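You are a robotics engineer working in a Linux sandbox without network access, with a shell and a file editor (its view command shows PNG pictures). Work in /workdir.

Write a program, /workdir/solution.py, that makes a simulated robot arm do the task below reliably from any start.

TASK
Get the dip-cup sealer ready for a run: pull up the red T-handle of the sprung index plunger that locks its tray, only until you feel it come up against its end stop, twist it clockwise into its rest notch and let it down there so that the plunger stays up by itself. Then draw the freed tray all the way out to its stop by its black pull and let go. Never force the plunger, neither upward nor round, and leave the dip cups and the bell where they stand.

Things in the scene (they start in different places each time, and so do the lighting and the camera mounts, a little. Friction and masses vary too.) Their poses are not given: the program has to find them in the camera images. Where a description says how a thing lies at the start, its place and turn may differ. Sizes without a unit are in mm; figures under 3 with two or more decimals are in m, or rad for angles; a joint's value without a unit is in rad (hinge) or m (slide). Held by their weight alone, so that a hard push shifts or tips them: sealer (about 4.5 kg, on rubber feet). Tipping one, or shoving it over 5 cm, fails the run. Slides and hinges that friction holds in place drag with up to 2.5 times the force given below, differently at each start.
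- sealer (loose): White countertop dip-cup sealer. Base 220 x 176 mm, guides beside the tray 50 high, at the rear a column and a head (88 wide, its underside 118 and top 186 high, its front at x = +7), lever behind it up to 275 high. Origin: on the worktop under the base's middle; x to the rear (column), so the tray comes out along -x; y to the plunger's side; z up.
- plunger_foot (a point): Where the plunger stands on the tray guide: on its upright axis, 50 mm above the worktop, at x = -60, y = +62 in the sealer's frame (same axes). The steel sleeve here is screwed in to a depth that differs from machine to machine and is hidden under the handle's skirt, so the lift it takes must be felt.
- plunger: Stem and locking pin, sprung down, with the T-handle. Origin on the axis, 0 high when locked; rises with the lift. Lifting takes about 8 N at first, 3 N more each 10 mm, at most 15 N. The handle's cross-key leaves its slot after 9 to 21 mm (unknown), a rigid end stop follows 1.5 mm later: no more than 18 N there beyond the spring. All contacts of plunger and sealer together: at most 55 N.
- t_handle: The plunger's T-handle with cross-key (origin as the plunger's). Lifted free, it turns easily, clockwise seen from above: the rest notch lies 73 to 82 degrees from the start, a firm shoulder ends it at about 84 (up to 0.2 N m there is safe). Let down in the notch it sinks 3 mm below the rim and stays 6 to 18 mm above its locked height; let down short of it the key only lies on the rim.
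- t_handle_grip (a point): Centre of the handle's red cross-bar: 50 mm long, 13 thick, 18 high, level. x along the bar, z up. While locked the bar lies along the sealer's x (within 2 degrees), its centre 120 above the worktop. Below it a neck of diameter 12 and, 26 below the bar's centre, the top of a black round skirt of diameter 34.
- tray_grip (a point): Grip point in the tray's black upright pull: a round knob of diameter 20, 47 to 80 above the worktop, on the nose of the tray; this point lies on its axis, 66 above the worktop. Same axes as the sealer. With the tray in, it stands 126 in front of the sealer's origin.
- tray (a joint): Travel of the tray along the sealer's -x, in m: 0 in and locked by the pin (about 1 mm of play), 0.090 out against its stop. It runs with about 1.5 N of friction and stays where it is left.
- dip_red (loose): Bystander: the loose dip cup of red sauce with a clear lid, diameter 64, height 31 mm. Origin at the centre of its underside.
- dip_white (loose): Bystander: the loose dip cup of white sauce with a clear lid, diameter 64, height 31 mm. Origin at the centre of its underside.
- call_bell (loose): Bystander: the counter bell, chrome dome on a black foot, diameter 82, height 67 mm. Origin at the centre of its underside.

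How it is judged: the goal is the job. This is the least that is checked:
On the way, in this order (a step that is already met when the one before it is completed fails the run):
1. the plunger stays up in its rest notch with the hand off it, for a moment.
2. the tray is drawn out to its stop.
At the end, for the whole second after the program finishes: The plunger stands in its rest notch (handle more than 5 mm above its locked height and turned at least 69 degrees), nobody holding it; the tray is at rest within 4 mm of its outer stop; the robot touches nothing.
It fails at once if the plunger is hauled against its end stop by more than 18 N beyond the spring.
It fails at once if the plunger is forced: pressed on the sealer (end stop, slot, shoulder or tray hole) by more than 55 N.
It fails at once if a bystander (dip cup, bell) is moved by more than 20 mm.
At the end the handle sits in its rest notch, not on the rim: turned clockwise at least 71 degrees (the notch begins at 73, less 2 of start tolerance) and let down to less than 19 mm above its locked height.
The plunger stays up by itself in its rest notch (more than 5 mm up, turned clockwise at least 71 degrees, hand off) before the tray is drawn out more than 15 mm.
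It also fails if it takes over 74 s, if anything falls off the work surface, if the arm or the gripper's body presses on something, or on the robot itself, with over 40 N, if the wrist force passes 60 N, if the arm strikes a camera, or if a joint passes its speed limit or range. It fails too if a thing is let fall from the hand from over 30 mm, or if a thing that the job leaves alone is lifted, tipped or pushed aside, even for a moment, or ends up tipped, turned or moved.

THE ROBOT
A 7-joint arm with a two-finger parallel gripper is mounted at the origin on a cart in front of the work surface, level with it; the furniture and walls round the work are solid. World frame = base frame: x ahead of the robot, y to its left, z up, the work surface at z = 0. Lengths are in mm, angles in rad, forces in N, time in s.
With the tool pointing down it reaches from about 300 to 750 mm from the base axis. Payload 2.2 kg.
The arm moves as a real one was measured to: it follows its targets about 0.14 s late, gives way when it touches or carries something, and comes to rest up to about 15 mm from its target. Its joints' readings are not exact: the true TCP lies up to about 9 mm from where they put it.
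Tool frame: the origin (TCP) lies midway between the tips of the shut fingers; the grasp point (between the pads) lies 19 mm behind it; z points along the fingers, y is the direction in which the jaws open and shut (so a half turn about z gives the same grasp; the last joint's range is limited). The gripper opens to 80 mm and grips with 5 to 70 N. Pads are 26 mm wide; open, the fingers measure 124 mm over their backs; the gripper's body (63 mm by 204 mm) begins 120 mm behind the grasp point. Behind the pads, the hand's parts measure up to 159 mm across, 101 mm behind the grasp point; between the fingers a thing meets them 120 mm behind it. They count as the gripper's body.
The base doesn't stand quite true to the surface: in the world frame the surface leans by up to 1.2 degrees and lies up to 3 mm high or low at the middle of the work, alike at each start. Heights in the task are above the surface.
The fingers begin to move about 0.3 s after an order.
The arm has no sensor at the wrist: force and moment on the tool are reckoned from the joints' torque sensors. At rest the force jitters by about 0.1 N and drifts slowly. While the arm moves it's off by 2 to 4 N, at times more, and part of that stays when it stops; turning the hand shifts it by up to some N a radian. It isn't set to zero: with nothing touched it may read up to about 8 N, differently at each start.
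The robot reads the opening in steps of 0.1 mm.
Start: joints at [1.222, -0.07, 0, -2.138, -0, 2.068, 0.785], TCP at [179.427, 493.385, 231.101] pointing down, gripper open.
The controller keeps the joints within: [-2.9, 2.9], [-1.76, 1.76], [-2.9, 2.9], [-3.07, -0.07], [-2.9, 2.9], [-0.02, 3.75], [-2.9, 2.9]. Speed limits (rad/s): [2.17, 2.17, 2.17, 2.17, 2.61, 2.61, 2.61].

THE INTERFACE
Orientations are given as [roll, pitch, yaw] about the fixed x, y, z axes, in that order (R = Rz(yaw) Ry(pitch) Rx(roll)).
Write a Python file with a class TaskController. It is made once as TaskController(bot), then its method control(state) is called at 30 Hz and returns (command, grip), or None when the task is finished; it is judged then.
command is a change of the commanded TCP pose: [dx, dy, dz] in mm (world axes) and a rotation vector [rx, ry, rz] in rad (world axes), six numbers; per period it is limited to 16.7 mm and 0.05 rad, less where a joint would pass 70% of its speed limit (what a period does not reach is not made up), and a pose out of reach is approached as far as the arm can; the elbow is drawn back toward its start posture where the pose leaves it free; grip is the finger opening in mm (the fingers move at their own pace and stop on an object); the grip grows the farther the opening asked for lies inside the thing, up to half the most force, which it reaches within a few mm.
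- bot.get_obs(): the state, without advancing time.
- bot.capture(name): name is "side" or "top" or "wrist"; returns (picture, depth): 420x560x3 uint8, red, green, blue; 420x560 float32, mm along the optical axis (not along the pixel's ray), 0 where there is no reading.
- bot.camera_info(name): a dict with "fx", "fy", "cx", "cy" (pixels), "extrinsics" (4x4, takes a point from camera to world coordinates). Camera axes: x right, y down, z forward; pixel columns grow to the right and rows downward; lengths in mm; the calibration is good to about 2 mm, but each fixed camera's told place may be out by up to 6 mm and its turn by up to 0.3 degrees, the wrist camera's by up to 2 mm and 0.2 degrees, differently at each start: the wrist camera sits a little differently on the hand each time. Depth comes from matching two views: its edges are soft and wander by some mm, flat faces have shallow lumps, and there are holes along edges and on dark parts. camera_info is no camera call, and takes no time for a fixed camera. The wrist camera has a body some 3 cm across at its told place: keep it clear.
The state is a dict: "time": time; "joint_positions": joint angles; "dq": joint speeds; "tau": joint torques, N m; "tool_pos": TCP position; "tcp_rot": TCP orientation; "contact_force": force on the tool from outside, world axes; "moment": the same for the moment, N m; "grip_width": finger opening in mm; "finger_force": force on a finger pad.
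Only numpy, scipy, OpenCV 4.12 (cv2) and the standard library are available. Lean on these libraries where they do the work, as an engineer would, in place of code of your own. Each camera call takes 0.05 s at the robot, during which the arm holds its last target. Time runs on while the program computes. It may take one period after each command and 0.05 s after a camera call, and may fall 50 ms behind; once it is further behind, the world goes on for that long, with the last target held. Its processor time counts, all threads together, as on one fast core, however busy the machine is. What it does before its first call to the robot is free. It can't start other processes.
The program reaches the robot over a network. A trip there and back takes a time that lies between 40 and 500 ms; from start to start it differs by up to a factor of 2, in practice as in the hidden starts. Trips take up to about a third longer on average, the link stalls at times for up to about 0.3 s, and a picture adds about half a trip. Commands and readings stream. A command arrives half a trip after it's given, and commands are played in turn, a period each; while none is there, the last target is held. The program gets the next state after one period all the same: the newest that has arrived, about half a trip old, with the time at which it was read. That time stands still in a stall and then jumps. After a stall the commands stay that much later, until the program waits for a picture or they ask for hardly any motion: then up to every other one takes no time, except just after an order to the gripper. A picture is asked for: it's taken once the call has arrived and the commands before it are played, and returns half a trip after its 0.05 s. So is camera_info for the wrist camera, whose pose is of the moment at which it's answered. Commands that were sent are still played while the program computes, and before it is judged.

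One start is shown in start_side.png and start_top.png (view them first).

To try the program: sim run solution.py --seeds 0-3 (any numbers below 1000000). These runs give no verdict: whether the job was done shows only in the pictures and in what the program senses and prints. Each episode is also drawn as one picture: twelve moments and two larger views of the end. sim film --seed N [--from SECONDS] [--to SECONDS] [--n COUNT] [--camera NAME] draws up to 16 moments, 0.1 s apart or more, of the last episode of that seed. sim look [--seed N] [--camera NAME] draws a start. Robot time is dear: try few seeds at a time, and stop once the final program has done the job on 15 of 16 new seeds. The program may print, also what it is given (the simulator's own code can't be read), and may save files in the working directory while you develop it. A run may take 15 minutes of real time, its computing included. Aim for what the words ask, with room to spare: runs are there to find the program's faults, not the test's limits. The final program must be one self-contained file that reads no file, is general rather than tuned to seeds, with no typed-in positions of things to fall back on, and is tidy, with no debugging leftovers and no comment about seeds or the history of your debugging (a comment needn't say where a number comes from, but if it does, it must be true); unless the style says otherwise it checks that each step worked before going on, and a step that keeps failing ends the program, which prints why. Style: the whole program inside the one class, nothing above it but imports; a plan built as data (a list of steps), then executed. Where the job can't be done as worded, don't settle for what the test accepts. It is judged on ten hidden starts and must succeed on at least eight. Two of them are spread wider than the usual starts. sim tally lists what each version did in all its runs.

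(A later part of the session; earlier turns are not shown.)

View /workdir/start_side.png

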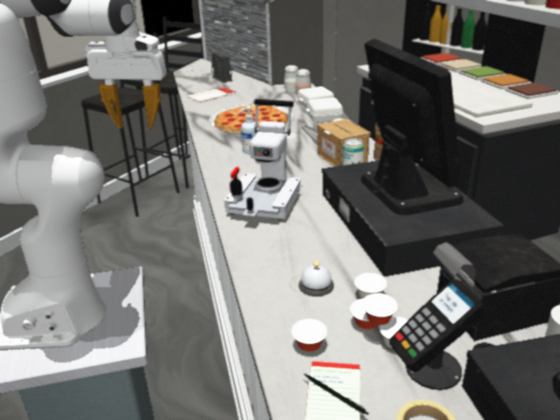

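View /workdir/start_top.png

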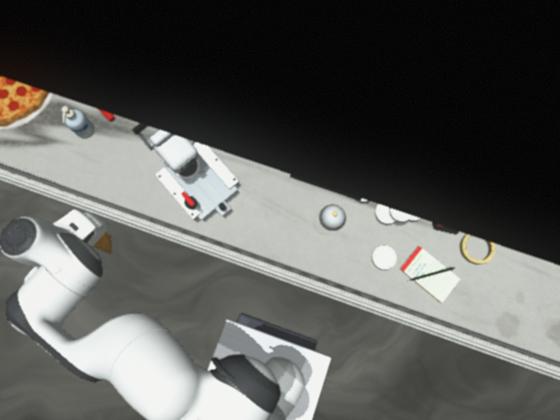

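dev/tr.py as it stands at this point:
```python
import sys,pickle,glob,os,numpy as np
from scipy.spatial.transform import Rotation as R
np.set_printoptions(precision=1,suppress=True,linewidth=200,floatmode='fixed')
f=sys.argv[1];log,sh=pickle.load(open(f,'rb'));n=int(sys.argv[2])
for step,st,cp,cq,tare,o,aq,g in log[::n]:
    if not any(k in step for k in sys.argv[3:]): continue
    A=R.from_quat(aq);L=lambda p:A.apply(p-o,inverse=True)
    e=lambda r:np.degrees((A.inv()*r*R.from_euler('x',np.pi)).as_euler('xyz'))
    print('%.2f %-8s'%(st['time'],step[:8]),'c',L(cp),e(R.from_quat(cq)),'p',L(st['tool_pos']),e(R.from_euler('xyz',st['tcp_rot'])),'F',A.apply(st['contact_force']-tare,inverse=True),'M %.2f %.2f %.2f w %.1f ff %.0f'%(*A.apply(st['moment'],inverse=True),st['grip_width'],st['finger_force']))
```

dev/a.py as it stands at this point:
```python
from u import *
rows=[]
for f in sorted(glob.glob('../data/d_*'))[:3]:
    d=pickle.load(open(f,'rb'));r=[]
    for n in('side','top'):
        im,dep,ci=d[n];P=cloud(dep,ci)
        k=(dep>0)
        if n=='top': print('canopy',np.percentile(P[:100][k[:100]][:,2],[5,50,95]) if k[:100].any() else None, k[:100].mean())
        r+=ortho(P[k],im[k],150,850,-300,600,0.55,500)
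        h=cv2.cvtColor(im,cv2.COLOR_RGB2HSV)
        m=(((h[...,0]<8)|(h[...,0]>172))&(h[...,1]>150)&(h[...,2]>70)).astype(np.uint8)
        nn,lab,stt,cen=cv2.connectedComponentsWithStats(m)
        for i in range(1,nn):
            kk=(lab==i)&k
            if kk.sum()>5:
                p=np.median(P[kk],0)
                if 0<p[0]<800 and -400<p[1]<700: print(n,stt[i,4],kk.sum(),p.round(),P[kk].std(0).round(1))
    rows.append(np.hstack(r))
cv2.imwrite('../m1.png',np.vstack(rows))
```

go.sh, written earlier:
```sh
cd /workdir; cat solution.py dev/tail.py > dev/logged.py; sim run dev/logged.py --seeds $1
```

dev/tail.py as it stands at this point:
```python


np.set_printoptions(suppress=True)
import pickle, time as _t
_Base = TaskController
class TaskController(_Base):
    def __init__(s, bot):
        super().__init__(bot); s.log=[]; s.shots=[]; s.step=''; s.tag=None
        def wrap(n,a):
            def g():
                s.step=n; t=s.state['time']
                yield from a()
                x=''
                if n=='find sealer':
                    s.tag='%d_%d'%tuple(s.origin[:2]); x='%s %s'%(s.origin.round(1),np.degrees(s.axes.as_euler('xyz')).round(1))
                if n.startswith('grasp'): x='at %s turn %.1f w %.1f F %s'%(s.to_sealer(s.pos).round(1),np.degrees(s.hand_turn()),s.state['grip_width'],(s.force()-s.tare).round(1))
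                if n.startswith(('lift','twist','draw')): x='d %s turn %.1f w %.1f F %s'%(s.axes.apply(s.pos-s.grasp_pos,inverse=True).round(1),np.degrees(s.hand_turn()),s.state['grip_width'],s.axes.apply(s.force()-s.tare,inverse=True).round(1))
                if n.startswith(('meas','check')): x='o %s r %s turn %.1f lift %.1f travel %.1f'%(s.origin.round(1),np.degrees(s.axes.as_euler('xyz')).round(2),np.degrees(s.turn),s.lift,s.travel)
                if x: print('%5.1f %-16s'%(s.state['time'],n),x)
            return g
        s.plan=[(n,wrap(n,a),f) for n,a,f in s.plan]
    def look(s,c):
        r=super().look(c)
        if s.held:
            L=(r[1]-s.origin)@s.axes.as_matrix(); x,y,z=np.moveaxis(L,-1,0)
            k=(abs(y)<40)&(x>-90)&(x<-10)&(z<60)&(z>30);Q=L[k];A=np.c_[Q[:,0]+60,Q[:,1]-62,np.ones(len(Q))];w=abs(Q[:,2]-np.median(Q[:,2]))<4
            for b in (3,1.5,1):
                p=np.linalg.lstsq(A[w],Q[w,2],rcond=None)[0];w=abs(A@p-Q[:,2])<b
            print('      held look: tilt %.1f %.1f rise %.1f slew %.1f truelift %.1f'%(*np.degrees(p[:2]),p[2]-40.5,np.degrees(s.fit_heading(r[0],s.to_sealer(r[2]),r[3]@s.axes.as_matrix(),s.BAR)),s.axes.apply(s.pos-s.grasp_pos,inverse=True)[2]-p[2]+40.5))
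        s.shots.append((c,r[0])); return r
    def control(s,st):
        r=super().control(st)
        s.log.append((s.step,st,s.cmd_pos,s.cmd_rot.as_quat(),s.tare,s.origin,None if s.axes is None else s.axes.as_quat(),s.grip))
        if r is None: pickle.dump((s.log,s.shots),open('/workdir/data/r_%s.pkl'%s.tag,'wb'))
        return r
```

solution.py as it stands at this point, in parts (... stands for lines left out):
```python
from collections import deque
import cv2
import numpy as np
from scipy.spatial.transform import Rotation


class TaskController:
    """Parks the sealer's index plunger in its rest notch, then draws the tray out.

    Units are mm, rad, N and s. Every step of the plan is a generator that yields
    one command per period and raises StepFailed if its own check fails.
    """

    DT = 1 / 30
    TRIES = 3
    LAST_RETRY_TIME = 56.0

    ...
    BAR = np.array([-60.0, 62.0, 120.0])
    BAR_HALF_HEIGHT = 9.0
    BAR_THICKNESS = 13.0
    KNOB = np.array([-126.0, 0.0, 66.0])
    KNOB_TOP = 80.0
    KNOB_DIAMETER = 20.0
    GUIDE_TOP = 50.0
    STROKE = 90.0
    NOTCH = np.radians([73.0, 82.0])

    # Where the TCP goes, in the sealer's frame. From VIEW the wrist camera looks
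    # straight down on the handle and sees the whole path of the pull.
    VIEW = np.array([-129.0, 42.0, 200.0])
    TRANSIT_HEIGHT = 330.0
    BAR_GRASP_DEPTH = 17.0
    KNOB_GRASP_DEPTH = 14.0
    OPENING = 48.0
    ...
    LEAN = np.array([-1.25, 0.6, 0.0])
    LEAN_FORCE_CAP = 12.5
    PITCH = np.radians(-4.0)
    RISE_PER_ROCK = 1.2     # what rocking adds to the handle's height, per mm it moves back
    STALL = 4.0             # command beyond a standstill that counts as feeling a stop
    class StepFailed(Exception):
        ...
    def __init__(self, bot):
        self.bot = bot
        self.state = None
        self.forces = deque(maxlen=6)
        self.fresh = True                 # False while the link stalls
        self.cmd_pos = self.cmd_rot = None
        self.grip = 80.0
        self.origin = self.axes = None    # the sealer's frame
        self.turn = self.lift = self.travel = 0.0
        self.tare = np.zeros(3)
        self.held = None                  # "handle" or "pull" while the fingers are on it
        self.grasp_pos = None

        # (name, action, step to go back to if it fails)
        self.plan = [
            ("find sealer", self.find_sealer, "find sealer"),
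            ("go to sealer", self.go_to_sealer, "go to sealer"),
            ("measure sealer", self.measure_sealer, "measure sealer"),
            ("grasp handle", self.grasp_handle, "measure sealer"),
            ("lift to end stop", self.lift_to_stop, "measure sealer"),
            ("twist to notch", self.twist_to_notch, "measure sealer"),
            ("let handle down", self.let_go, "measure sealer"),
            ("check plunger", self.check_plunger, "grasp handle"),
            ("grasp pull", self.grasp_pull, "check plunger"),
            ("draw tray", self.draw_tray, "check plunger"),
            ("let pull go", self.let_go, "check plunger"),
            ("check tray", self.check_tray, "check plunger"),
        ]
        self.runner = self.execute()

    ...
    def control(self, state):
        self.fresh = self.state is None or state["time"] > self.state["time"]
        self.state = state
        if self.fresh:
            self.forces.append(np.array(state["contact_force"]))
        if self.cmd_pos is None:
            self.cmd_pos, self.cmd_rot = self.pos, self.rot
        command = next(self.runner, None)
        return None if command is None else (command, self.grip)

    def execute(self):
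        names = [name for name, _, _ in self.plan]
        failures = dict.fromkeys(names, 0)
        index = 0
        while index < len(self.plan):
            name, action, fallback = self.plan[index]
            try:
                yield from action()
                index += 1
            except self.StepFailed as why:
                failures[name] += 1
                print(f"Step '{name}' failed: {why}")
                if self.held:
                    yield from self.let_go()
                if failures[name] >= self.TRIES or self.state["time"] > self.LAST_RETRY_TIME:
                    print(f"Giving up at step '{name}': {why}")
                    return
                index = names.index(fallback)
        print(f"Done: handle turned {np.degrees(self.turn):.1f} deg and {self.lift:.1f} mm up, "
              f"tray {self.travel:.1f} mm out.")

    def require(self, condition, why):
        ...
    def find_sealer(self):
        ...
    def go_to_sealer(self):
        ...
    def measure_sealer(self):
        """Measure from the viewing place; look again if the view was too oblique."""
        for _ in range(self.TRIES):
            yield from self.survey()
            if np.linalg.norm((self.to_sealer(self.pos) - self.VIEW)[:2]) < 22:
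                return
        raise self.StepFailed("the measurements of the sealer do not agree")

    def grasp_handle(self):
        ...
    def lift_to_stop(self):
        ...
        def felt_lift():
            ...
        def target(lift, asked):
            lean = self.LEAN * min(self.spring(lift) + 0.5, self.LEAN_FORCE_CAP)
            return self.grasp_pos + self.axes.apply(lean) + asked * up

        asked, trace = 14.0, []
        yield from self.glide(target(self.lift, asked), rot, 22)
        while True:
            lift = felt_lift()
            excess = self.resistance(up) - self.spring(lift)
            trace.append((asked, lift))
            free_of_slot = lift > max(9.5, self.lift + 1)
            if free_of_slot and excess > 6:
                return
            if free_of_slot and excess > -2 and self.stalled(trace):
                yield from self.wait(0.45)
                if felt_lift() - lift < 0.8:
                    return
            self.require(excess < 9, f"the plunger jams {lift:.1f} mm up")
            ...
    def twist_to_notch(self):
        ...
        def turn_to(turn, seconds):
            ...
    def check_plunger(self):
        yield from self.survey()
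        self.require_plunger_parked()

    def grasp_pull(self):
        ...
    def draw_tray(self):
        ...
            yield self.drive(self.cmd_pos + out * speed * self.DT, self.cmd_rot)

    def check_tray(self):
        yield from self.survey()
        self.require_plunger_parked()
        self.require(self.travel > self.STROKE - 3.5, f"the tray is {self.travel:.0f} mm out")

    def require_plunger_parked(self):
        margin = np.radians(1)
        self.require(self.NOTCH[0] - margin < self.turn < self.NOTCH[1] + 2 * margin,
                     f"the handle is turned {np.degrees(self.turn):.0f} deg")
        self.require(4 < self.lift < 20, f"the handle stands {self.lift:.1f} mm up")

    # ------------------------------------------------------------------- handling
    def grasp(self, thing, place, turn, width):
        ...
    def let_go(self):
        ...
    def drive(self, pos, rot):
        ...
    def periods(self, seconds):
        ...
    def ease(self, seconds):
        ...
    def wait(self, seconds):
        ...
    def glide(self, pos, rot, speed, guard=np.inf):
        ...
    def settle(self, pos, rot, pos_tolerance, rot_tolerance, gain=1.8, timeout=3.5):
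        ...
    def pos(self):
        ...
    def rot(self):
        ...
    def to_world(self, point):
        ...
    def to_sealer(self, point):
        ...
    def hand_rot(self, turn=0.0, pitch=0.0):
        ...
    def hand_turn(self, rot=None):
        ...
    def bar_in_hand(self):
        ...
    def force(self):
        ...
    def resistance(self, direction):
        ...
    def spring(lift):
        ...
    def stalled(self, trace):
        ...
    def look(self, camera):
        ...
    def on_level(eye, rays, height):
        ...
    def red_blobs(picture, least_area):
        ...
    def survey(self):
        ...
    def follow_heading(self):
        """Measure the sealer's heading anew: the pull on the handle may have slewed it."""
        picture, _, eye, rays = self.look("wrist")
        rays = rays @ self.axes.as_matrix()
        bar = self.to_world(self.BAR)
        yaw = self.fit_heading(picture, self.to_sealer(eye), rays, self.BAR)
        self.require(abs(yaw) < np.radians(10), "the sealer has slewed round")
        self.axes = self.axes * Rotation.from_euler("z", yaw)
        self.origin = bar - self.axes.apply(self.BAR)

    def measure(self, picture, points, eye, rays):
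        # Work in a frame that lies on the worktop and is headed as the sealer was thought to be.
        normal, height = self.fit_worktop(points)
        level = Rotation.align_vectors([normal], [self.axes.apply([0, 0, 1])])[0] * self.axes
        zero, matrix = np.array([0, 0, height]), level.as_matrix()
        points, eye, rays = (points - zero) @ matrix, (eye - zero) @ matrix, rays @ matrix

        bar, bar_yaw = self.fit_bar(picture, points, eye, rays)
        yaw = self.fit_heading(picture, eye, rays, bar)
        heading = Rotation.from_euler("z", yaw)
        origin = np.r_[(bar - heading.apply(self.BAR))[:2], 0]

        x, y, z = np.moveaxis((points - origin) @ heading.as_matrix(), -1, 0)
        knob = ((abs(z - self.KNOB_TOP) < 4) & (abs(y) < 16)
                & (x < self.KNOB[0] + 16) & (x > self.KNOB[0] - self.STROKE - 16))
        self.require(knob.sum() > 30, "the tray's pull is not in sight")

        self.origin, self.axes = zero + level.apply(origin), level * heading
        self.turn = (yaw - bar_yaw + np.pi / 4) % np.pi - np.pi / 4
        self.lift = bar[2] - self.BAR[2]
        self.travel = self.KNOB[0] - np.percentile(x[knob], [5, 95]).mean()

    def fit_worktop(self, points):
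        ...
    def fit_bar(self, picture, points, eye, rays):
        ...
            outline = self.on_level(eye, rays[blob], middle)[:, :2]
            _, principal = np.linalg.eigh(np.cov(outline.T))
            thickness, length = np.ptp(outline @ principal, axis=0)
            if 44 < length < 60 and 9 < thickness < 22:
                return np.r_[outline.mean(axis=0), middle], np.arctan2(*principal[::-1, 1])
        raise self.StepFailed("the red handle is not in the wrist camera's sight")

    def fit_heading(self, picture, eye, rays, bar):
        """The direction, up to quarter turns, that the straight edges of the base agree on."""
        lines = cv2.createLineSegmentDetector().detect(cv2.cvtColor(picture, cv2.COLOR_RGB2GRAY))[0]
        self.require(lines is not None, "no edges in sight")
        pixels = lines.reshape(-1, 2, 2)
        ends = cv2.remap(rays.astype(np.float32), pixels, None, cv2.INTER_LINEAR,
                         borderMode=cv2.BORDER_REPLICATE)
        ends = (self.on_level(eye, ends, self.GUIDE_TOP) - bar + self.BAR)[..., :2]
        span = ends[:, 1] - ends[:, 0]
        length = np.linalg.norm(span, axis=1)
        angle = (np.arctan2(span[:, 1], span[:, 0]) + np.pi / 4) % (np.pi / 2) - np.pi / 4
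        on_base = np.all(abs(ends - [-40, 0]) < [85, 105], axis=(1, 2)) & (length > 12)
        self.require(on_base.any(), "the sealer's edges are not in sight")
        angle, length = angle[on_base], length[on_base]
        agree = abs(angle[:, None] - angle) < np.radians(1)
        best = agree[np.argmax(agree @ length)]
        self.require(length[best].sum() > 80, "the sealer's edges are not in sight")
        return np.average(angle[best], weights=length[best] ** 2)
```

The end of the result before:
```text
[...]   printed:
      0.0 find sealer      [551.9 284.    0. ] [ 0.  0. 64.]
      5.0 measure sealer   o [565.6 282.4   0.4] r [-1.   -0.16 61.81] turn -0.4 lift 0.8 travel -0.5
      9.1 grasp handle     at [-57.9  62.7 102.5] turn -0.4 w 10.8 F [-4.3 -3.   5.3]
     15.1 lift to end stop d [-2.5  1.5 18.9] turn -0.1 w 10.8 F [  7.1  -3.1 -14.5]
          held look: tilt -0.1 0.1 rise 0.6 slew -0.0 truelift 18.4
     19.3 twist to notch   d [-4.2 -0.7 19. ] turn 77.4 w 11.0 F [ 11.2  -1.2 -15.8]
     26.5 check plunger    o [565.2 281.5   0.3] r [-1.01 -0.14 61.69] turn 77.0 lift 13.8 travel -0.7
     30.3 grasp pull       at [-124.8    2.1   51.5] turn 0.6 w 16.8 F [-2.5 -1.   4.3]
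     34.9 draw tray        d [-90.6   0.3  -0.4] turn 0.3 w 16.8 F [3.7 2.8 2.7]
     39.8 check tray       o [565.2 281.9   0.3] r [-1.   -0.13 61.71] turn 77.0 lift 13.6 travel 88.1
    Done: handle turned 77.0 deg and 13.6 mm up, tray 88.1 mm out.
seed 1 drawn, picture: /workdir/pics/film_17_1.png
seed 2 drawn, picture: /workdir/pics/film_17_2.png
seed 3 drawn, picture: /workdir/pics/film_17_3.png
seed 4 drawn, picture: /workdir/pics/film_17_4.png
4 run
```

```bash
cd /workdir; python3 dev/tr.py data/r_482_189.pkl 7 lift twist let draw | cut -c1-175
```

View /workdir/pics/film_17_3.png

```text
9.82 lift to  c [-60.0  62.7 105.8] [-0.1 -1.1 -0.6] p [-58.7  62.5 103.9] [0.2 0.0 0.5] F [-1.3  4.1  7.4] M 1.17 0.68 -0.01 w 10.8 ff 35
10.04 lift to  c [-64.1  64.8 110.9] [-0.0 -2.3 -0.1] p [-58.7  62.5 103.9] [ 0.2 -0.0  0.4] F [-0.6  4.2  6.6] M 1.10 0.64 0.02 w 10.8 ff 35
10.28 lift to  c [-68.2  66.9 116.0] [-0.0 -3.5  0.3] p [-59.4  63.1 104.1] [ 0.4 -0.4 -0.3] F [-0.5  0.7  0.7] M 0.11 0.18 -0.04 w 10.8 ff 35
10.51 lift to  c [-69.8  67.7 118.3] [-0.0 -4.0  0.4] p [-60.4  63.6 104.2] [ 0.5 -1.5 -0.1] F [ 3.1  1.2 -3.1] M -0.23 -0.58 0.03 w 10.8 ff 35
10.75 lift to  c [-69.9  67.8 121.1] [-0.0 -4.0  0.4] p [-60.9  64.1 104.3] [ 0.4 -2.6  0.3] F [ 5.1 -2.3 -7.8] M -0.73 -0.95 -0.10 w 10.8 ff 35
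10.97 lift to  c [-70.0  67.8 123.9] [-0.0 -4.0  0.4] p [-60.8  64.0 105.0] [ 0.3 -2.8  0.4] F [ 5.8 -1.2 -7.7] M -0.58 -0.91 -0.05 w 10.8 ff 35
11.21 lift to  c [-70.5  68.0 126.7] [-0.0 -4.0  0.4] p [-60.8  63.9 106.1] [ 0.2 -2.9  0.4] F [ 5.1 -1.5 -7.8] M -0.47 -0.86 -0.08 w 10.8 ff 35
11.45 lift to  c [-71.2  68.4 129.5] [-0.0 -4.0  0.4] p [-60.9  64.0 107.8] [ 0.1 -3.0  0.3] F [ 5.9 -0.3 -9.8] M -0.43 -0.93 -0.02 w 10.8 ff 35
11.68 lift to  c [-72.0  68.8 130.9] [-0.0 -4.0  0.4] p [-61.1  64.0 109.9] [ 0.1 -3.0  0.3] F [  5.7  -0.5 -10.0] M -0.50 -1.06 -0.03 w 10.8 ff 35
11.91 lift to  c [-72.7  69.1 132.3] [-0.0 -4.0  0.4] p [-61.2  64.0 111.8] [ 0.1 -3.1  0.3] F [  6.7  -1.2 -11.4] M -0.57 -1.16 -0.05 w 10.8 ff 35
12.14 lift to  c [-73.1  69.3 133.7] [-0.0 -4.0  0.4] p [-61.4  64.0 112.9] [ 0.1 -3.2  0.3] F [  7.4  -1.5 -11.5] M -0.63 -1.28 -0.06 w 10.8 ff 35
12.38 lift to  c [-73.5  69.5 135.1] [-0.0 -4.0  0.4] p [-61.5  64.0 114.1] [ 0.1 -3.2  0.3] F [  6.8  -2.0 -10.4] M -0.72 -1.36 -0.08 w 10.8 ff 35
12.62 lift to  c [-73.9  69.7 136.5] [-0.0 -4.0  0.4] p [-61.5  64.1 115.2] [ 0.0 -3.2  0.3] F [  8.0  -2.0 -12.3] M -0.75 -1.42 -0.06 w 10.8 ff 35
12.84 lift to  c [-74.3  69.9 137.9] [-0.0 -4.0  0.4] p [-61.6  64.1 116.2] [ 0.0 -3.3  0.3] F [  8.0  -1.1 -12.2] M -0.81 -1.58 -0.03 w 10.8 ff 35
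13.08 lift to  c [-74.3  69.9 139.3] [-0.0 -4.0  0.4] p [-61.7  64.2 116.2] [ 0.0 -3.3  0.3] F [  8.3  -1.4 -13.2] M -0.87 -1.64 -0.03 w 10.8 ff 35
13.32 lift to  c [-74.3  69.9 140.7] [-0.0 -4.0  0.4] p [-61.7  64.2 116.3] [ 0.0 -3.2  0.3] F [  8.5  -1.7 -14.1] M -0.96 -1.73 -0.04 w 10.8 ff 35
13.55 lift to  c [-74.4  69.9 141.1] [-0.0 -4.0  0.4] p [-61.4  64.3 116.7] [-0.0 -3.3  0.3] F [  9.8  -2.4 -14.8] M -1.09 -1.88 -0.06 w 10.8 ff 35
13.78 lift to  c [-74.4  69.9 141.1] [-0.0 -4.0  0.4] p [-61.1  64.4 117.1] [-0.0 -3.3  0.4] F [  9.6  -2.5 -14.8] M -1.13 -1.91 -0.07 w 10.8 ff 35
14.02 twist to c [-74.4  69.9 141.1] [ 0.0 -4.0 -0.6] p [-61.1  64.4 117.1] [-0.0 -3.3  0.3] F [  9.9  -2.7 -14.9] M -1.15 -1.94 -0.06 w 10.8 ff 35
14.25 twist to c [-74.4  69.9 141.1] [ 0.3 -4.0 -5.0] p [-61.1  64.4 117.2] [-0.0 -3.3  0.3] F [ 10.1  -2.6 -15.0] M -1.17 -1.93 -0.06 w 10.8 ff 35
14.47 twist to c [-74.4  69.9 141.1] [  0.8  -3.9 -12.1] p [-61.4  64.1 117.2] [ 0.2 -3.5 -1.1] F [  9.4  -2.5 -14.5] M -1.17 -1.79 -0.06 w 10.8 ff 35
14.72 twist to c [-74.4  69.9 141.1] [  1.5  -3.7 -21.3] p [-62.0  63.9 117.3] [ 0.6 -3.5 -6.6] F [  8.3  -1.7 -13.8] M -1.17 -1.73 -0.04 w 10.8 ff 35
14.95 twist to c [-74.4  69.9 141.1] [  2.1  -3.4 -31.5] p [-61.7  63.9 117.5] [  1.1  -3.4 -14.6] F [  9.0  -3.2 -14.6] M -1.31 -1.72 -0.09 w 10.9 ff 35
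15.18 twist to c [-74.4  69.9 141.1] [  2.7  -3.0 -42.2] p [-61.7  63.8 117.6] [  1.6  -3.2 -23.8] F [  8.8  -5.2 -13.9] M -1.47 -1.72 -0.16 w 10.9 ff 35
15.42 twist to c [-74.4  69.9 141.1] [  3.2  -2.4 -52.3] p [-61.7  63.8 117.7] [  2.2  -2.9 -34.6] F [  6.4  -4.9 -14.6] M -1.42 -1.52 -0.20 w 10.9 ff 35
15.64 twist to c [-74.4  69.9 141.1] [  3.5  -1.9 -61.2] p [-61.7  63.7 117.7] [  2.8  -2.5 -44.6] F [  8.4  -5.3 -12.8] M -1.55 -1.68 -0.14 w 11.0 ff 35
15.88 twist to c [-74.4  69.9 141.1] [  3.7  -1.5 -68.0] p [-61.8  63.7 117.7] [  3.2  -2.0 -54.6] F [  6.3  -3.7 -13.6] M -1.40 -1.49 -0.17 w 11.0 ff 35
16.11 twist to c [-74.4  69.9 141.1] [  3.8  -1.2 -71.9] p [-62.0  63.8 117.6] [  3.4  -1.5 -62.4] F [  6.3  -4.3 -14.1] M -1.46 -1.47 -0.19 w 11.0 ff 35
16.34 twist to c [-74.4  69.9 141.1] [  3.8  -1.2 -72.5] p [-62.1  63.8 117.5] [  3.6  -1.1 -68.0] F [  6.0  -5.4 -14.1] M -1.51 -1.47 -0.21 w 11.1 ff 35
16.58 twist to c [-74.4  69.9 141.1] [  3.8  -1.2 -72.5] p [-62.1  63.8 117.5] [  3.6  -1.0 -70.6] F [  6.8  -3.5 -15.3] M -1.35 -1.51 -0.17 w 11.1 ff 35
17.36 twist to c [-74.3  70.1 141.1] [  3.8  -1.1 -73.4] p [-62.1  63.8 117.5] [  3.6  -0.9 -71.7] F [  6.6  -3.0 -14.7] M -1.35 -1.53 -0.16 w 11.1 ff 35
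17.58 twist to c [-74.3  70.1 141.1] [  3.9  -0.9 -76.9] p [-62.1  63.8 117.5] [  3.6  -0.9 -71.7] F [  6.9  -3.2 -14.5] M -1.35 -1.58 -0.15 w 11.1 ff 35
17.82 twist to c [-74.3  70.1 141.1] [  3.9  -0.8 -78.9] p [-62.3  63.8 117.5] [  3.7  -0.8 -73.4] F [  7.6  -5.2 -14.7] M -1.47 -1.69 -0.16 w 11.0 ff 35
18.06 twist to c [-74.3  70.1 141.1] [  3.9  -0.8 -78.9] p [-62.3  63.8 117.5] [  3.7  -0.6 -76.6] F [  5.9  -4.7 -15.6] M -1.43 -1.60 -0.22 w 11.1 ff 35
18.28 let hand c [-74.3  70.1 141.0] [  3.9  -0.8 -78.9] p [-62.7  63.7 117.4] [  3.7  -0.5 -77.4] F [  5.5  -6.7 -13.6] M -1.57 -1.56 -0.21 w 11.1 ff 35
18.52 let hand c [-73.3  69.5 138.5] [  3.6  -0.7 -78.8] p [-64.0  63.5 117.2] [  3.7  -0.4 -77.7] F [  4.8  -6.7 -14.7] M -1.44 -1.44 -0.22 w 11.0 ff 35
18.76 let hand c [-71.2  68.4 133.1] [  2.9  -0.6 -78.5] p [-64.1  63.6 117.2] [  3.7  -0.3 -77.7] F [  5.6  -6.0 -14.0] M -1.52 -1.30 -0.17 w 11.1 ff 35
18.99 let hand c [-68.5  66.9 126.2] [  2.0  -0.4 -78.2] p [-63.7  63.9 117.2] [  3.7  -0.3 -77.8] F [  4.8  -6.6 -13.0] M -1.66 -1.09 -0.18 w 11.1 ff 35
19.23 let hand c [-65.8  65.4 119.4] [  1.1  -0.2 -77.8] p [-63.8  64.2 116.9] [  3.2  -0.5 -77.7] F [  3.6  -5.5 -10.1] M -1.70 -1.03 -0.19 w 11.0 ff 35
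19.46 let hand c [-63.7  64.3 114.0] [  0.3  -0.1 -77.5] p [-64.4  64.6 114.3] [  2.4  -0.6 -77.4] F [ 3.4 -5.9 -8.4] M -1.66 -1.08 -0.16 w 10.9 ff 35
19.69 let hand c [-62.7  63.8 111.4] [  0.0  -0.0 -77.4] p [-63.5  63.6 111.4] [  1.6  -0.5 -77.2] F [ 0.7 -3.3 -0.8] M -0.58 -0.28 -0.09 w 10.9 ff 35
19.93 let hand c [-62.7  63.7 111.4] [ -0.0   0.0 -77.4] p [-63.4  63.6 111.3] [  1.2  -0.6 -77.0] F [ 1.2 -2.9  1.4] M -0.51 -0.21 -0.05 w 10.8 ff 35
20.15 let hand c [-62.8  63.7 110.1] [ -0.0   0.0 -77.4] p [-63.3  63.6 111.3] [  1.0  -0.6 -77.0] F [ 0.7 -2.1  1.3] M -0.44 -0.14 -0.03 w 10.8 ff 35
20.39 let hand c [-63.3  63.6 105.3] [ -0.0   0.0 -77.4] p [-63.3  63.6 111.3] [  1.0  -0.6 -77.0] F [ 0.6 -1.8  1.8] M -0.42 -0.16 -0.05 w 10.8 ff 35
20.62 let hand c [-63.3  63.6 105.3] [ -0.0   0.0 -77.4] p [-63.3  63.6 111.1] [  1.0  -0.6 -77.0] F [ 0.4 -1.7  4.3] M -0.27 -0.13 -0.05 w 10.8 ff 35
20.86 let hand c [-63.3  63.6 105.3] [ -0.0   0.0 -77.4] p [-63.3  63.6 111.1] [  1.0  -0.6 -77.0] F [ 0.4 -1.5  4.3] M -0.26 -0.12 -0.04 w 10.8 ff 35
21.09 let hand c [-63.3  63.6 105.3] [ -0.0   0.0 -77.4] p [-63.3  63.6 111.1] [  1.0  -0.6 -77.0] F [ 0.4 -1.5  4.3] M -0.25 -0.12 -0.05 w 10.8 ff 35
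21.32 let hand c [-63.3  63.6 105.3] [ -0.0   0.0 -77.4] p [-63.4  63.7 110.6] [  0.9  -0.5 -77.0] F [-0.3 -0.7  1.6] M -0.07 0.03 -0.01 w 14.9 ff 0
21.56 let hand c [-63.3  63.6 105.3] [ -0.0   0.0 -77.4] p [-64.7  65.8 106.1] [  0.7   0.1 -76.9] F [-1.8 -1.1  0.6] M -0.06 0.10 -0.09 w 37.3 ff 0
21.78 let hand c [-63.6  64.2 124.4] [ -0.0   0.0 -77.4] p [-65.0  66.1 105.3] [  0.7   0.2 -76.9] F [-1.3 -1.0  1.0] M -0.08 0.06 -0.07 w 47.9 ff 0
22.02 let hand c [-64.3  65.2 161.0] [ -0.0   0.0 -77.4] p [-64.5  65.9 106.4] [  0.7   0.3 -76.9] F [-0.7 -1.5 -0.4] M -0.07 -0.00 -0.04 w 48.0 ff 0
22.26 let hand c [-64.8  65.9 184.5] [ -0.0   0.0 -77.4] p [-62.7  64.0 127.2] [  0.3   1.0 -76.9] F [-0.1 -1.5  0.2] M -0.13 -0.04 -0.03 w 48.0 ff 0
29.80 draw tra c [-126.7   -0.4   51.6] [-0.0 -0.6  0.2] p [-124.1    1.7   52.0] [ 0.3  0.2 -0.1] F [0.6 2.1 7.7] M 0.93 0.30 -0.07 w 16.7 ff 35
30.03 draw tra c [-134.4   -0.4   51.6] [-0.0 -0.6  0.2] p [-124.2    1.7   52.0] [ 0.3  0.2 -0.0] F [2.0 2.2 7.8] M 1.01 -0.07 -0.09 w 16.7 ff 35
30.27 draw tra c [-144.9   -0.4   51.6] [-0.0 -0.6  0.2] p [-124.4    1.6   51.9] [0.4 0.1 0.1] F [3.7 3.1 7.1] M 1.23 -0.71 -0.10 w 16.7 ff 35
30.49 draw tra c [-155.4   -0.4   51.6] [-0.0 -0.6  0.2] p [-129.1    1.6   51.9] [0.5 0.0 0.1] F [3.1 5.7 5.5] M 1.50 -0.61 -0.05 w 16.7 ff 35
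30.73 draw tra c [-165.9   -0.4   51.6] [-0.0 -0.6  0.2] p [-140.0    1.6   51.8] [0.6 0.1 0.1] F [4.6 4.6 7.7] M 1.25 -0.80 -0.06 w 16.7 ff 35
30.97 draw tra c [-176.4   -0.4   51.6] [-0.0 -0.6  0.2] p [-150.7    1.6   51.7] [0.8 0.1 0.1] F [3.6 4.9 7.4] M 1.22 -0.73 -0.07 w 16.7 ff 35
31.19 draw tra c [-186.9   -0.4   51.6] [-0.0 -0.6  0.2] p [-160.8    1.6   51.6] [0.8 0.1 0.1] F [3.5 4.8 7.1] M 1.19 -0.71 -0.07 w 16.7 ff 35
31.43 draw tra c [-197.4   -0.4   51.6] [-0.0 -0.6  0.2] p [-171.8    1.6   51.6] [0.8 0.1 0.1] F [3.8 5.0 6.5] M 1.21 -0.71 -0.05 w 16.7 ff 35
31.67 draw tra c [-207.9   -0.4   51.6] [-0.0 -0.6  0.2] p [-182.4    1.6   51.5] [0.9 0.0 0.1] F [2.7 5.0 5.6] M 1.21 -0.60 -0.06 w 16.7 ff 35
31.89 draw tra c [-215.0   -0.4   51.6] [-0.0 -0.6  0.2] p [-192.6    1.6   51.4] [ 0.9 -0.0  0.1] F [3.4 3.9 5.8] M 1.11 -0.65 -0.10 w 16.7 ff 35
32.13 draw tra c [-218.3   -0.4   51.6] [-0.0 -0.6  0.2] p [-202.7    1.6   51.3] [ 1.0 -0.0  0.1] F [2.5 4.1 6.5] M 1.08 -0.59 -0.09 w 16.7 ff 35
32.37 draw tra c [-220.3   -0.4   51.6] [-0.0 -0.6  0.2] p [-208.3    1.6   51.3] [ 1.0 -0.1  0.0] F [1.5 6.0 5.1] M 1.19 -0.44 0.00 w 16.7 ff 35
32.59 draw tra c [-222.1   -0.4   51.6] [-0.0 -0.6  0.2] p [-211.0    1.6   51.3] [ 1.0 -0.1  0.0] F [1.9 5.4 5.6] M 1.17 -0.50 -0.02 w 16.7 ff 35
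32.83 draw tra c [-224.0   -0.4   51.6] [-0.0 -0.6  0.2] p [-213.4    1.5   51.2] [ 1.0 -0.1  0.0] F [2.4 4.7 7.0] M 1.12 -0.59 -0.06 w 16.7 ff 35
33.07 draw tra c [-225.9   -0.4   51.6] [-0.0 -0.6  0.2] p [-214.9    1.6   51.2] [ 1.0 -0.1  0.0] F [5.9 4.7 7.1] M 1.15 -1.13 -0.05 w 16.7 ff 35
33.29 draw tra c [-227.7   -0.4   51.6] [-0.0 -0.6  0.2] p [-214.9    1.5   51.2] [ 0.9 -0.1  0.1] F [7.0 4.9 6.8] M 1.18 -1.38 -0.06 w 16.7 ff 35
33.53 let pull c [-227.6   -0.2   51.5] [-0.0 -0.6  0.2] p [-214.9    1.5   51.2] [ 0.9 -0.1  0.2] F [7.3 4.8 6.1] M 1.19 -1.62 -0.09 w 16.7 ff 35
33.77 let pull c [-220.9    1.1   51.3] [-0.0 -0.6  0.2] p [-214.9    1.5   51.2] [ 0.9 -0.2  0.2] F [7.7 5.2 5.8] M 1.21 -1.68 -0.07 w 16.7 ff 35
33.99 let pull c [-218.9    1.5   51.2] [-0.0 -0.6  0.2] p [-214.8    1.6   51.2] [ 0.9 -0.2  0.2] F [4.4 4.7 6.3] M 1.07 -0.64 -0.06 w 16.7 ff 35
34.23 let pull c [-218.9    1.5   51.2] [-0.0 -0.6  0.2] p [-214.8    1.6   51.2] [ 0.9 -0.2  0.3] F [3.2 4.2 6.6] M 0.98 -0.25 -0.06 w 16.7 ff 35
34.47 let pull c [-218.9    1.5   51.2] [-0.0 -0.6  0.2] p [-214.8    1.6   51.2] [ 0.8 -0.1  0.3] F [3.4 4.2 6.5] M 0.97 -0.27 -0.05 w 16.7 ff 35
34.70 let pull c [-218.9    1.5   51.2] [-0.0 -0.6  0.2] p [-214.8    1.6   51.2] [ 0.8 -0.1  0.3] F [3.4 4.1 6.3] M 0.97 -0.27 -0.06 w 16.7 ff 35
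34.93 let pull c [-218.9    1.5   51.2] [-0.0 -0.6  0.2] p [-215.8    0.7   50.9] [ 0.6 -0.2  0.1] F [ 1.3 -0.2 -0.5] M -0.09 -0.02 -0.04 w 30.0 ff 0
35.16 let pull c [-218.9    1.5   55.8] [-0.0 -0.6  0.2] p [-217.3    0.7   50.2] [ 0.5 -0.2 -0.1] F [ 1.1  1.1 -0.6] M 0.00 0.01 -0.01 w 47.3 ff 0
35.40 let pull c [-218.5    1.3   81.0] [-0.0 -0.6  0.2] p [-217.0    0.7   50.2] [ 0.5 -0.2 -0.1] F [ 0.8  1.4 -0.0] M 0.02 -0.00 0.01 w 48.0 ff 0
35.63 let pull c [-218.0    1.1  118.1] [-0.0 -0.6  0.2] p [-216.7    0.7   54.6] [ 0.5 -0.2 -0.0] F [-0.7 -0.8 -1.7] M -0.12 0.14 -0.09 w 48.0 ff 0
35.86 let pull c [-217.5    0.8  155.2] [-0.0 -0.6  0.2] p [-215.8    0.2   82.3] [ 0.7 -0.3  0.0] F [ 0.0  0.2 -1.9] M -0.05 0.11 -0.04 w 48.0 ff 0
36.10 let pull c [-217.1    0.7  180.4] [-0.0 -0.6  0.2] p [-214.8   -1.0  126.0] [ 0.5 -0.5  0.1] F [ 1.6 -0.5  0.2] M -0.11 -0.04 -0.07 w 48.0 ff 0
```

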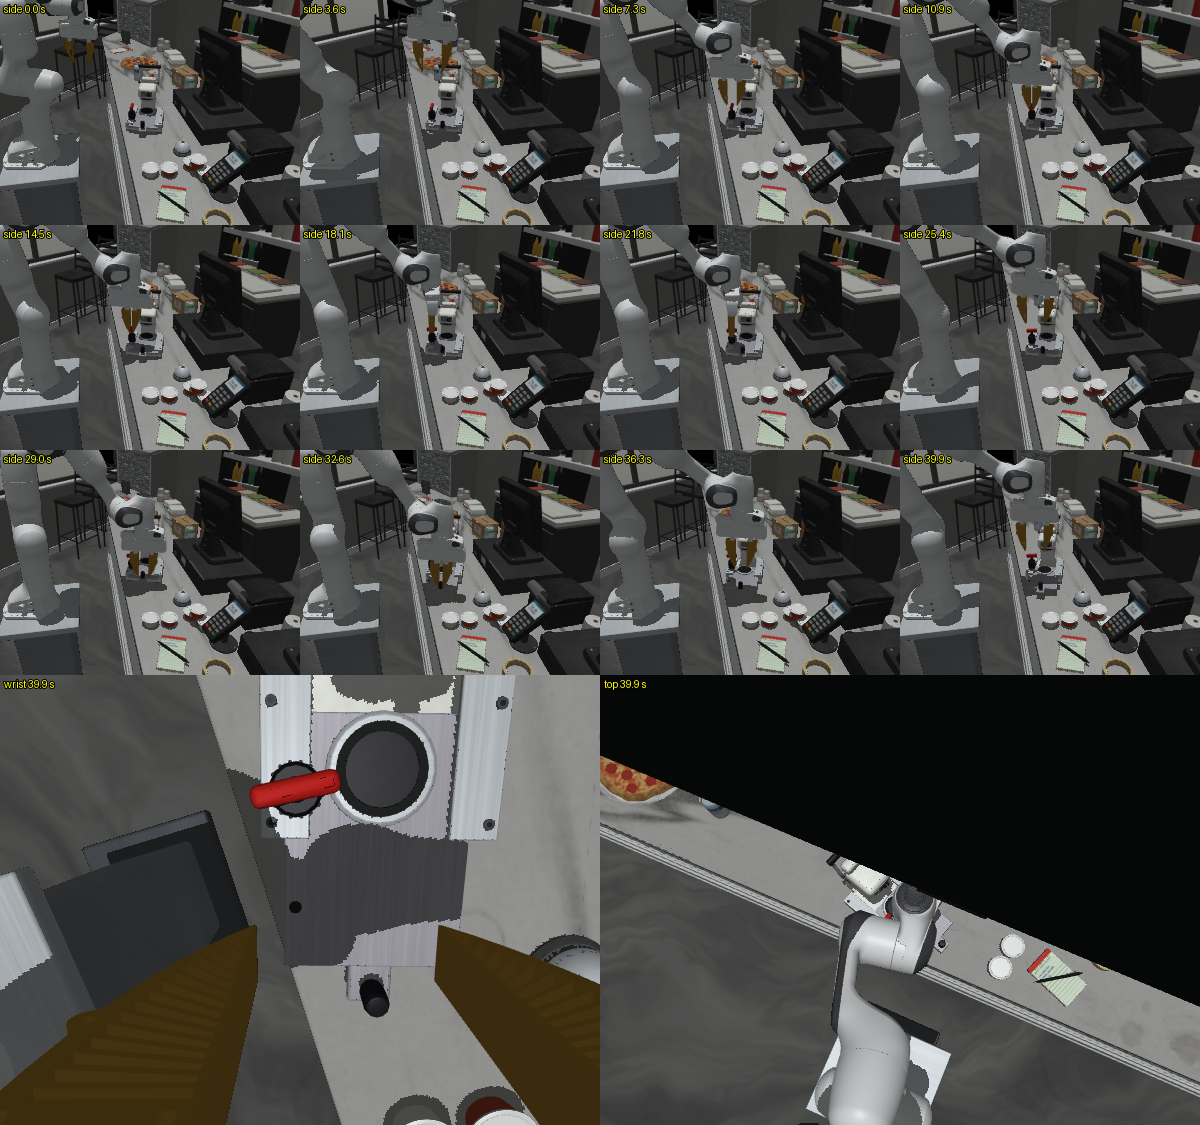

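```bash
cd /workdir; python3 - <<'E'
s=open('solution.py').read()
def rep(a,b):
    global s
    assert s.count(a)==1,(a,s.count(a)); s=s.replace(a,b)
a=s.index('            ("check plunger", self'); b=s.index('        ]\n        self.runner')
s=s[:a]+'''            ("look at plunger", self.survey, "look at plunger"),
            ("check plunger", self.check_plunger, "grasp handle"),
            ("grasp pull", self.grasp_pull, "look at plunger"),
            ("draw tray", self.draw_tray, "look at plunger"),
            ("let pull go", self.let_go, "look at plunger"),
            ("look at tray", self.survey, "look at tray"),
            ("check tray", self.check_tray, "check plunger"),
'''+s[b:]
rep('yield from action()\n','yield from action() or ()\n')
rep('''Every step of the plan is a generator that yields
    one command per period and raises StepFailed if its own check fails.''','''A step of the plan that moves the arm is a generator
    of one command per period. A step raises StepFailed if its own check fails.''')
rep('''        yield from self.survey()
        self.require_plunger_parked()

''','''        margin = np.radians(1)
        self.require(self.NOTCH[0] - margin < self.turn < self.NOTCH[1] + margin,
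                     f"the handle is turned {np.degrees(self.turn):.0f} deg")
        self.require(self.LIFTED < self.lift < 20.5, f"the handle stands {self.lift:.1f} mm up")

''')
rep('''        yield from self.survey()
        self.require_plunger_parked()
''','''        self.check_plunger()
''')
a=s.index('    def require_plunger_parked'); b=s.index('    # ------',a)
s=s[:a]+s[b:]
rep('''    NOTCH = np''','''    LIFTED = 4.5            # between the locked height and the lowest rest notch
    NOTCH = np''')
rep('''        yaw = self.fit_heading(picture, eye, rays, bar)
''','''        locked = bar[2] - self.BAR[2] < self.LIFTED
        expected = (bar_yaw + np.pi / 2) % np.pi - np.pi / 2 if locked else 0.0
        yaw = self.fit_heading(picture, eye, rays, bar, expected)
''')
rep('def fit_heading(self, picture, eye, rays, bar):','def fit_heading(self, picture, eye, rays, bar, expected=0.0):')
rep('"""The direction, up to quarter turns, that the straight edges of the base agree on."""','"""The heading near the expected one that the straight edges of the base agree on."""')
rep('''        self.require(on_base.any()''','''        on_base &= abs(angle - expected) < np.radians(10)
        self.require(on_base.any()''')
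rep('''        self.require(abs(yaw) < np.radians(10), "the sealer has slewed round")
''','')
rep('excess > 6:','excess > 7:')
rep('excess < 9,','excess < 10,')
open('solution.py','w').write(s)
t=open('dev/tail.py').read()
t=t.replace('yield from a()','yield from a() or ()').replace("'meas','check'","'meas','look'").replace("if n.startswith('grasp')","if n.startswith('grasp h')").replace("s.tag='%d_%d'%tuple(s.origin[:2]); x=","s.tag='%d_%d'%tuple(s.origin[:2]); x=")
open('dev/tail.py','w').write(t)
E
bash dev/go.sh 10-17
```

```text
seed 10: ran (60.48 s, 0.06 s of it while the program computed)
  peaks (forces smoothed over 0.04 s; joint_speed as a share of its limit): {'wrist_N': 18.18, 'joint_speed': 0.53}
  printed:
      0.0 find sealer      [509.9 348.5   0. ] [ 0.  0. 64.]
      5.3 measure sealer   o [518.5 345.3  -0. ] r [-0.92 -0.27 63.03] turn -1.3 lift 1.0 travel -0.7
      9.6 grasp handle     at [-57.8  61.9 103.2] turn -1.2 w 10.8 F [-2.1 -1.1 -0.1]
     15.2 lift to end stop d [-2.2  0.9 17.4] turn -0.8 w 10.8 F [  8.8  -2.4 -17.6]
    Step 'twist to notch' failed: the handle will not turn
     23.8 measure sealer   o [518.4 344.1  -0.1] r [-0.94 -0.24 63.12] turn 47.1 lift 15.7 travel -1.3
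     28.1 grasp handle     at [-58.6  61.8 117.8] turn 47.1 w 10.8 F [-0.4  0.2  0.1]
     33.1 lift to end stop d [-2.6  0.1  2.4] turn 47.5 w 10.9 F [  8.   -0.8 -14.6]
          held look: tilt 0.1 0.1 rise 0.6 slew 0.8 truelift 1.9
     37.6 twist to notch   d [-3.6 -0.5  2.5] turn 77.3 w 11.0 F [  9.4  -3.  -15.6]
     45.1 look at plunger  o [517.7 343.6  -0.2] r [-0.93 -0.23 63.67] turn 76.7 lift 12.7 travel -0.9
     53.6 draw tray        d [-90.5   0.1  -0.5] turn 0.4 w 16.8 F [6.9 2.1 2.3]
     58.9 look at tray     o [517.6 343.9  -0.2] r [-0.89 -0.21 63.7 ] turn 76.7 lift 12.5 travel 88.3
    Done: handle turned 76.7 deg and 12.5 mm up, tray 88.3 mm out.
seed 11: ran (40.98 s, 0.11 s of it while the program computed)
  peaks (forces smoothed over 0.04 s; joint_speed as a share of its limit): {'wrist_N': 18.45, 'joint_speed': 0.51}
  printed:
      0.0 find sealer      [521.  247.2   0. ] [ 0.  0. 60.]
      5.5 measure sealer   o [538.1 243.9   1. ] r [-1.22 -0.18 60.62] turn 1.5 lift 1.0 travel -0.5
      9.6 grasp handle     at [-57.8  63.9 103.2] turn 1.4 w 10.8 F [-5.5  1.1  4.9]
     14.1 lift to end stop d [-2.4  1.7 13.6] turn 1.6 w 10.8 F [  9.7  -0.9 -17.4]
          held look: tilt -0.4 0.2 rise 0.5 slew 0.0 truelift 13.1
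     18.5 twist to notch   d [-2.9  1.1 13.6] turn 77.3 w 11.0 F [ 10.4   0.6 -16.8]
     25.7 look at plunger  o [537.  244.2   0.5] r [-1.21 -0.15 60.64] turn 77.1 lift 8.4 travel -1.3
     34.4 draw tray        d [-90.6   0.4  -0.4] turn -0.3 w 16.8 F [5.8 3.3 3.4]
     39.5 look at tray     o [537.3 244.    0.6] r [-1.15 -0.16 60.69] turn 77.1 lift 8.4 travel 89.1
    Done: handle turned 77.1 deg and 8.4 mm up, tray 89.1 mm out.
seed 12: ran (41.61 s)
  peaks (forces smoothed over 0.04 s; joint_speed as a share of its limit): {'wrist_N': 20.17, 'joint_speed': 0.52}
  printed:
      0.0 find sealer      [487.2 332.5   0. ] [ 0.  0. 80.]
      4.9 measure sealer   o [497.2 327.3   2.4] r [-0.95  0.07 78.28] turn 0.6 lift 0.8 travel -0.1
      8.9 grasp handle     at [-58.2  62.4 103. ] turn 0.5 w 10.8 F [-3.7 -0.9  4.9]
     15.1 lift to end stop d [-3.   1.8 20.2] turn 0.7 w 10.8 F [  9.2  -3.  -15.9]
          held look: tilt 0.1 0.1 rise 0.4 slew -0.0 truelift 19.9
     19.5 twist to notch   d [-4.5  0.2 20.3] turn 77.4 w 11.0 F [ 13.7  -4.4 -16.5]
     26.5 look at plunger  o [496.4 327.5   2.2] r [-0.95  0.09 78.41] turn 77.2 lift 15.1 travel -1.4
     35.2 draw tray        d [-90.7   0.4  -0.5] turn -0.2 w 16.7 F [4.7 2.4 4. ]
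     40.1 look at tray     o [496.7 327.2   2.2] r [-0.93  0.08 78.39] turn 77.3 lift 14.9 travel 89.1
    Done: handle turned 77.3 deg and 14.9 mm up, tray 89.1 mm out.
seed 13: stopped at 74.00 s: out of time (74.0 s, 0.08 s of it while the program computed)
  peaks (forces smoothed over 0.04 s; joint_speed as a share of its limit): {'wrist_N': 16.52, 'joint_speed': 0.54}
  printed:
      0.0 find sealer      [566.2 399.7   0. ] [ 0.  0. 64.]
      5.4 measure sealer   o [578.2 395.4   4.1] r [-1.1  -0.35 65.12] turn 1.3 lift 0.5 travel -0.6
     11.4 grasp handle     at [-59.8  64.5 104. ] turn 1.5 w 10.8 F [-0.6  1.3 -0.7]
     15.6 lift to end stop d [-1.2  0.8 12.7] turn 1.8 w 10.8 F [  7.4  -2.2 -16.1]
    Step 'twist to notch' failed: the handle will not turn
     23.9 measure sealer   o [578.3 394.    4.1] r [-1.16 -0.34 65.85] turn 40.0 lift 10.2 travel -0.5
     28.1 grasp handle     at [-57.5  62.  111.6] turn 40.1 w 10.8 F [2.3 0.5 0.2]
     33.0 lift to end stop d [-1.5  0.7  2.4] turn 40.3 w 10.8 F [  5.6  -5.3 -14.8]
    Step 'twist to notch' failed: the handle will not turn
     41.0 measure sealer   o [578.2 394.    4.1] r [-1.16 -0.32 65.89] turn 49.7 lift 10.0 travel -0.9
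     45.4 grasp handle     at [-57.9  61.9 111.4] turn 49.8 w 10.8 F [-0.3 -1.3 -0.4]
     49.9 lift to end stop d [-1.7  0.6  2.5] turn 50.0 w 10.9 F [  5.4  -3.5 -12.8]
          held look: tilt -0.3 0.1 rise 0.2 slew 0.1 truelift 2.4
     54.4 twist to notch   d [-3.1 -0.6  2.6] turn 77.3 w 11.0 F [  7.9  -2.2 -13.6]
     61.9 look at plunger  o [578.1 393.8   4. ] r [-1.16 -0.33 65.87] turn 76.9 lift 7.0 travel -0.9
     71.5 draw tray        d [-90.4  -0.5  -0.1] turn -0.6 w 16.8 F [4.2 2.2 0.9]
seed 14: ran (41.57 s, 0.08 s of it while the program computed)
  peaks (forces smoothed over 0.04 s; joint_speed as a share of its limit): {'wrist_N': 19.82, 'joint_speed': 0.52}
  printed:
      0.0 find sealer      [466.3 329.8   0. ] [ 0.  0. 80.]
      5.0 measure sealer   o [482.6 336.2   0.8] r [-0.98 -0.02 77.23] turn 0.3 lift 0.9 travel -0.4
      9.1 grasp handle     at [-58.1  63.1 103.2] turn 0.3 w 10.8 F [-2.9 -1.7  4.6]
     15.1 lift to end stop d [-2.5  1.9 19.7] turn 0.5 w 10.8 F [  9.2  -3.9 -16.7]
          held look: tilt -0.4 0.1 rise 1.0 slew 0.2 truelift 18.9
     19.5 twist to notch   d [-3.6  0.7 19.9] turn 77.3 w 11.0 F [ 11.3  -3.5 -16.8]
     26.6 look at plunger  o [481.5 336.    0.5] r [-0.96 -0.01 77.52] turn 77.2 lift 14.3 travel -0.8
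     35.2 draw tray        d [-90.7   0.3  -0.4] turn -0.2 w 16.8 F [4.9 1.9 3. ]
     40.1 look at tray     o [482.  335.7   0.6] r [-0.92 -0.03 77.51] turn 77.2 lift 14.2 travel 88.7
    Done: handle turned 77.2 deg and 14.2 mm up, tray 88.7 mm out.
seed 15: ran (58.67 s, 0.05 s of it while the program computed)
  peaks (forces smoothed over 0.04 s; joint_speed as a share of its limit): {'wrist_N': 19.76, 'joint_speed': 0.53}
  printed:
      0.0 find sealer      [455.8 312.4   0. ] [ 0.  0. 76.]
      4.8 measure sealer   o [464.5 306.7   1.2] r [-0.96  0.14 75.23] turn -0.5 lift 0.9 travel -0.6
      8.8 grasp handle     at [-58.9  61.6 103.8] turn -0.7 w 10.8 F [-1.7 -1.2  1.3]
     15.0 lift to end stop d [-2.8  1.5 20.8] turn -0.5 w 10.8 F [  8.5  -4.5 -19.1]
    Step 'twist to notch' failed: the handle will not turn
     23.2 measure sealer   o [463.6 307.    0.8] r [-0.95  0.18 75.38] turn 50.0 lift 18.9 travel -1.2
     28.1 grasp handle     at [-59.8  61.  121. ] turn 50.1 w 10.8 F [-0.4 -0.3  1.6]
     32.8 lift to end stop d [-4.  -0.1  2.6] turn 50.4 w 10.9 F [  9.2  -1.8 -16. ]
          held look: tilt -0.1 0.2 rise 1.3 slew 0.5 truelift 1.6
     37.0 twist to notch   d [-3.5  0.2  3. ] turn 77.3 w 11.0 F [  7.7  -2.4 -16.3]
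     44.0 look at plunger  o [463.9 304.8   0.7] r [-1.    0.23 75.8 ] turn 77.0 lift 15.9 travel -1.0
     52.4 draw tray        d [-90.7   0.   -0.7] turn -0.1 w 16.7 F [5.4 3.4 5.7]
     57.2 look at tray     o [463.4 306.    0.8] r [-0.89  0.15 75.79] turn 76.9 lift 15.7 travel 88.3
    Done: handle turned 76.9 deg and 15.7 mm up, tray 88.3 mm out.
seed 16: ran (59.17 s, 0.05 s of it while the program computed)
  peaks (forces smoothed over 0.04 s; joint_speed as a share of its limit): {'wrist_N': 19.28, 'joint_speed': 0.53}
  printed:
      0.0 find sealer      [517.8 330.7   0. ] [ 0.  0. 68.]
      5.2 measure sealer   o [527.1 334.    2.8] r [-1.1  -0.12 66.95] turn -1.5 lift 0.6 travel -0.3
      9.6 grasp handle     at [-57.5  62.8 102.7] turn -1.4 w 10.8 F [-2.9 -1.5  3.7]
     15.5 lift to end stop d [-2.3  1.5 19.5] turn -1.1 w 10.8 F [  8.5  -3.6 -17.4]
    Step 'twist to notch' failed: the handle will not turn
     24.4 measure sealer   o [526.9 333.1   2.7] r [-1.11 -0.1  66.93] turn 58.4 lift 16.2 travel -1.0
     28.9 grasp handle     at [-58.2  62.2 118.3] turn 58.3 w 10.8 F [ 1.4 -0.4 -0.1]
     32.5 lift to end stop d [-2.1  0.4  1.6] turn 58.6 w 10.9 F [  6.2  -2.3 -12.3]
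          held look: tilt -0.1 0.2 rise 0.4 slew -0.0 truelift 1.2
     37.0 twist to notch   d [-2.4  0.1  1.6] turn 77.3 w 11.0 F [ 10.2   0.3 -13.7]
     44.1 look at plunger  o [526.6 333.2   2.7] r [-1.1  -0.1  66.92] turn 77.0 lift 13.6 travel -0.7
     52.5 draw tray        d [-90.6   0.1  -0.4] turn 0.3 w 16.7 F [3.7 2.9 2.8]
     57.6 look at tray     o [526.6 333.7   2.8] r [-1.07 -0.11 67.01] turn 77.1 lift 13.6 travel 88.3
    Done: handle turned 77.1 deg and 13.6 mm up, tray 88.3 mm out.
seed 17: ran (75.24 s, 0.05 s of it while the program computed)
  peaks (forces smoothed over 0.04 s; joint_speed as a share of its limit): {'wrist_N': 17.77, 'joint_speed': 0.53}
  printed:
      0.0 find sealer      [513.4 301.9   0. ] [ 0.  0. 68.]
      5.1 measure sealer   o [530.2 312.    4. ] r [-1.13 -0.15 67.18] turn -0.3 lift 0.3 travel -0.3
      9.4 grasp handle     at [-57.6  63.  102.4] turn -0.3 w 10.8 F [-3.5  0.8  2.9]
     14.1 lift to end stop d [-2.   1.4 14.9] turn -0.0 w 10.8 F [  6.7  -1.3 -18. ]
    Step 'twist to notch' failed: the handle will not turn
     21.4 measure sealer   o [529.6 311.7   3.9] r [-1.12 -0.13 67.39] turn 2.9 lift 0.4 travel -2.0
     25.3 grasp handle     at [-58.5  62.6 102.4] turn 2.8 w 10.8 F [-1.3 -0.1  2. ]
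     30.0 lift to end stop d [-2.3  0.7 14.7] turn 3.1 w 10.8 F [  7.4  -3.4 -15.7]
    Step 'twist to notch' failed: the handle will not turn
     39.1 measure sealer   o [529.7 310.5   3.9] r [-1.12 -0.12 67.84] turn 66.7 lift 8.7 travel -1.9
     43.6 grasp handle     at [-59.6  60.9 110.8] turn 66.6 w 10.8 F [-0.5 -1.8 -0.1]
     48.7 lift to end stop d [-3.1  0.3  5.4] turn 66.9 w 10.9 F [  6.1  -5.1 -15.5]
          held look: tilt -0.3 0.2 rise 0.4 slew 0.6 truelift 5.1
     53.1 twist to notch   d [-3.9 -0.2  5.5] turn 77.3 w 11.0 F [  5.2  -5.9 -16.1]
     60.3 look at plunger  o [529.2 310.2   3.8] r [-1.12 -0.11 68.36] turn 77.1 lift 8.6 travel -1.7
     68.7 draw tray        d [-90.6  -0.5  -0.3] turn -0.1 w 16.7 F [7.1 4.4 1. ]
     73.8 look at tray     o [529.4 310.3   3.9] r [-1.09 -0.11 68.69] turn 77.1 lift 8.5 travel 87.4
    Done: handle turned 77.1 deg and 8.5 mm up, tray 87.4 mm out.
seed 10 drawn, picture: /workdir/pics/film_25_10.png
seed 11 drawn, picture: /workdir/pics/film_25_11.png
seed 12 drawn, picture: /workdir/pics/film_25_12.png
seed 13 drawn, picture: /workdir/pics/film_25_13.png
seed 14 drawn, picture: /workdir/pics/film_25_14.png
seed 15 drawn, picture: /workdir/pics/film_25_15.png
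seed 16 drawn, picture: /workdir/pics/film_25_16.png
seed 17 drawn, picture: /workdir/pics/film_25_17.png
8 run
```

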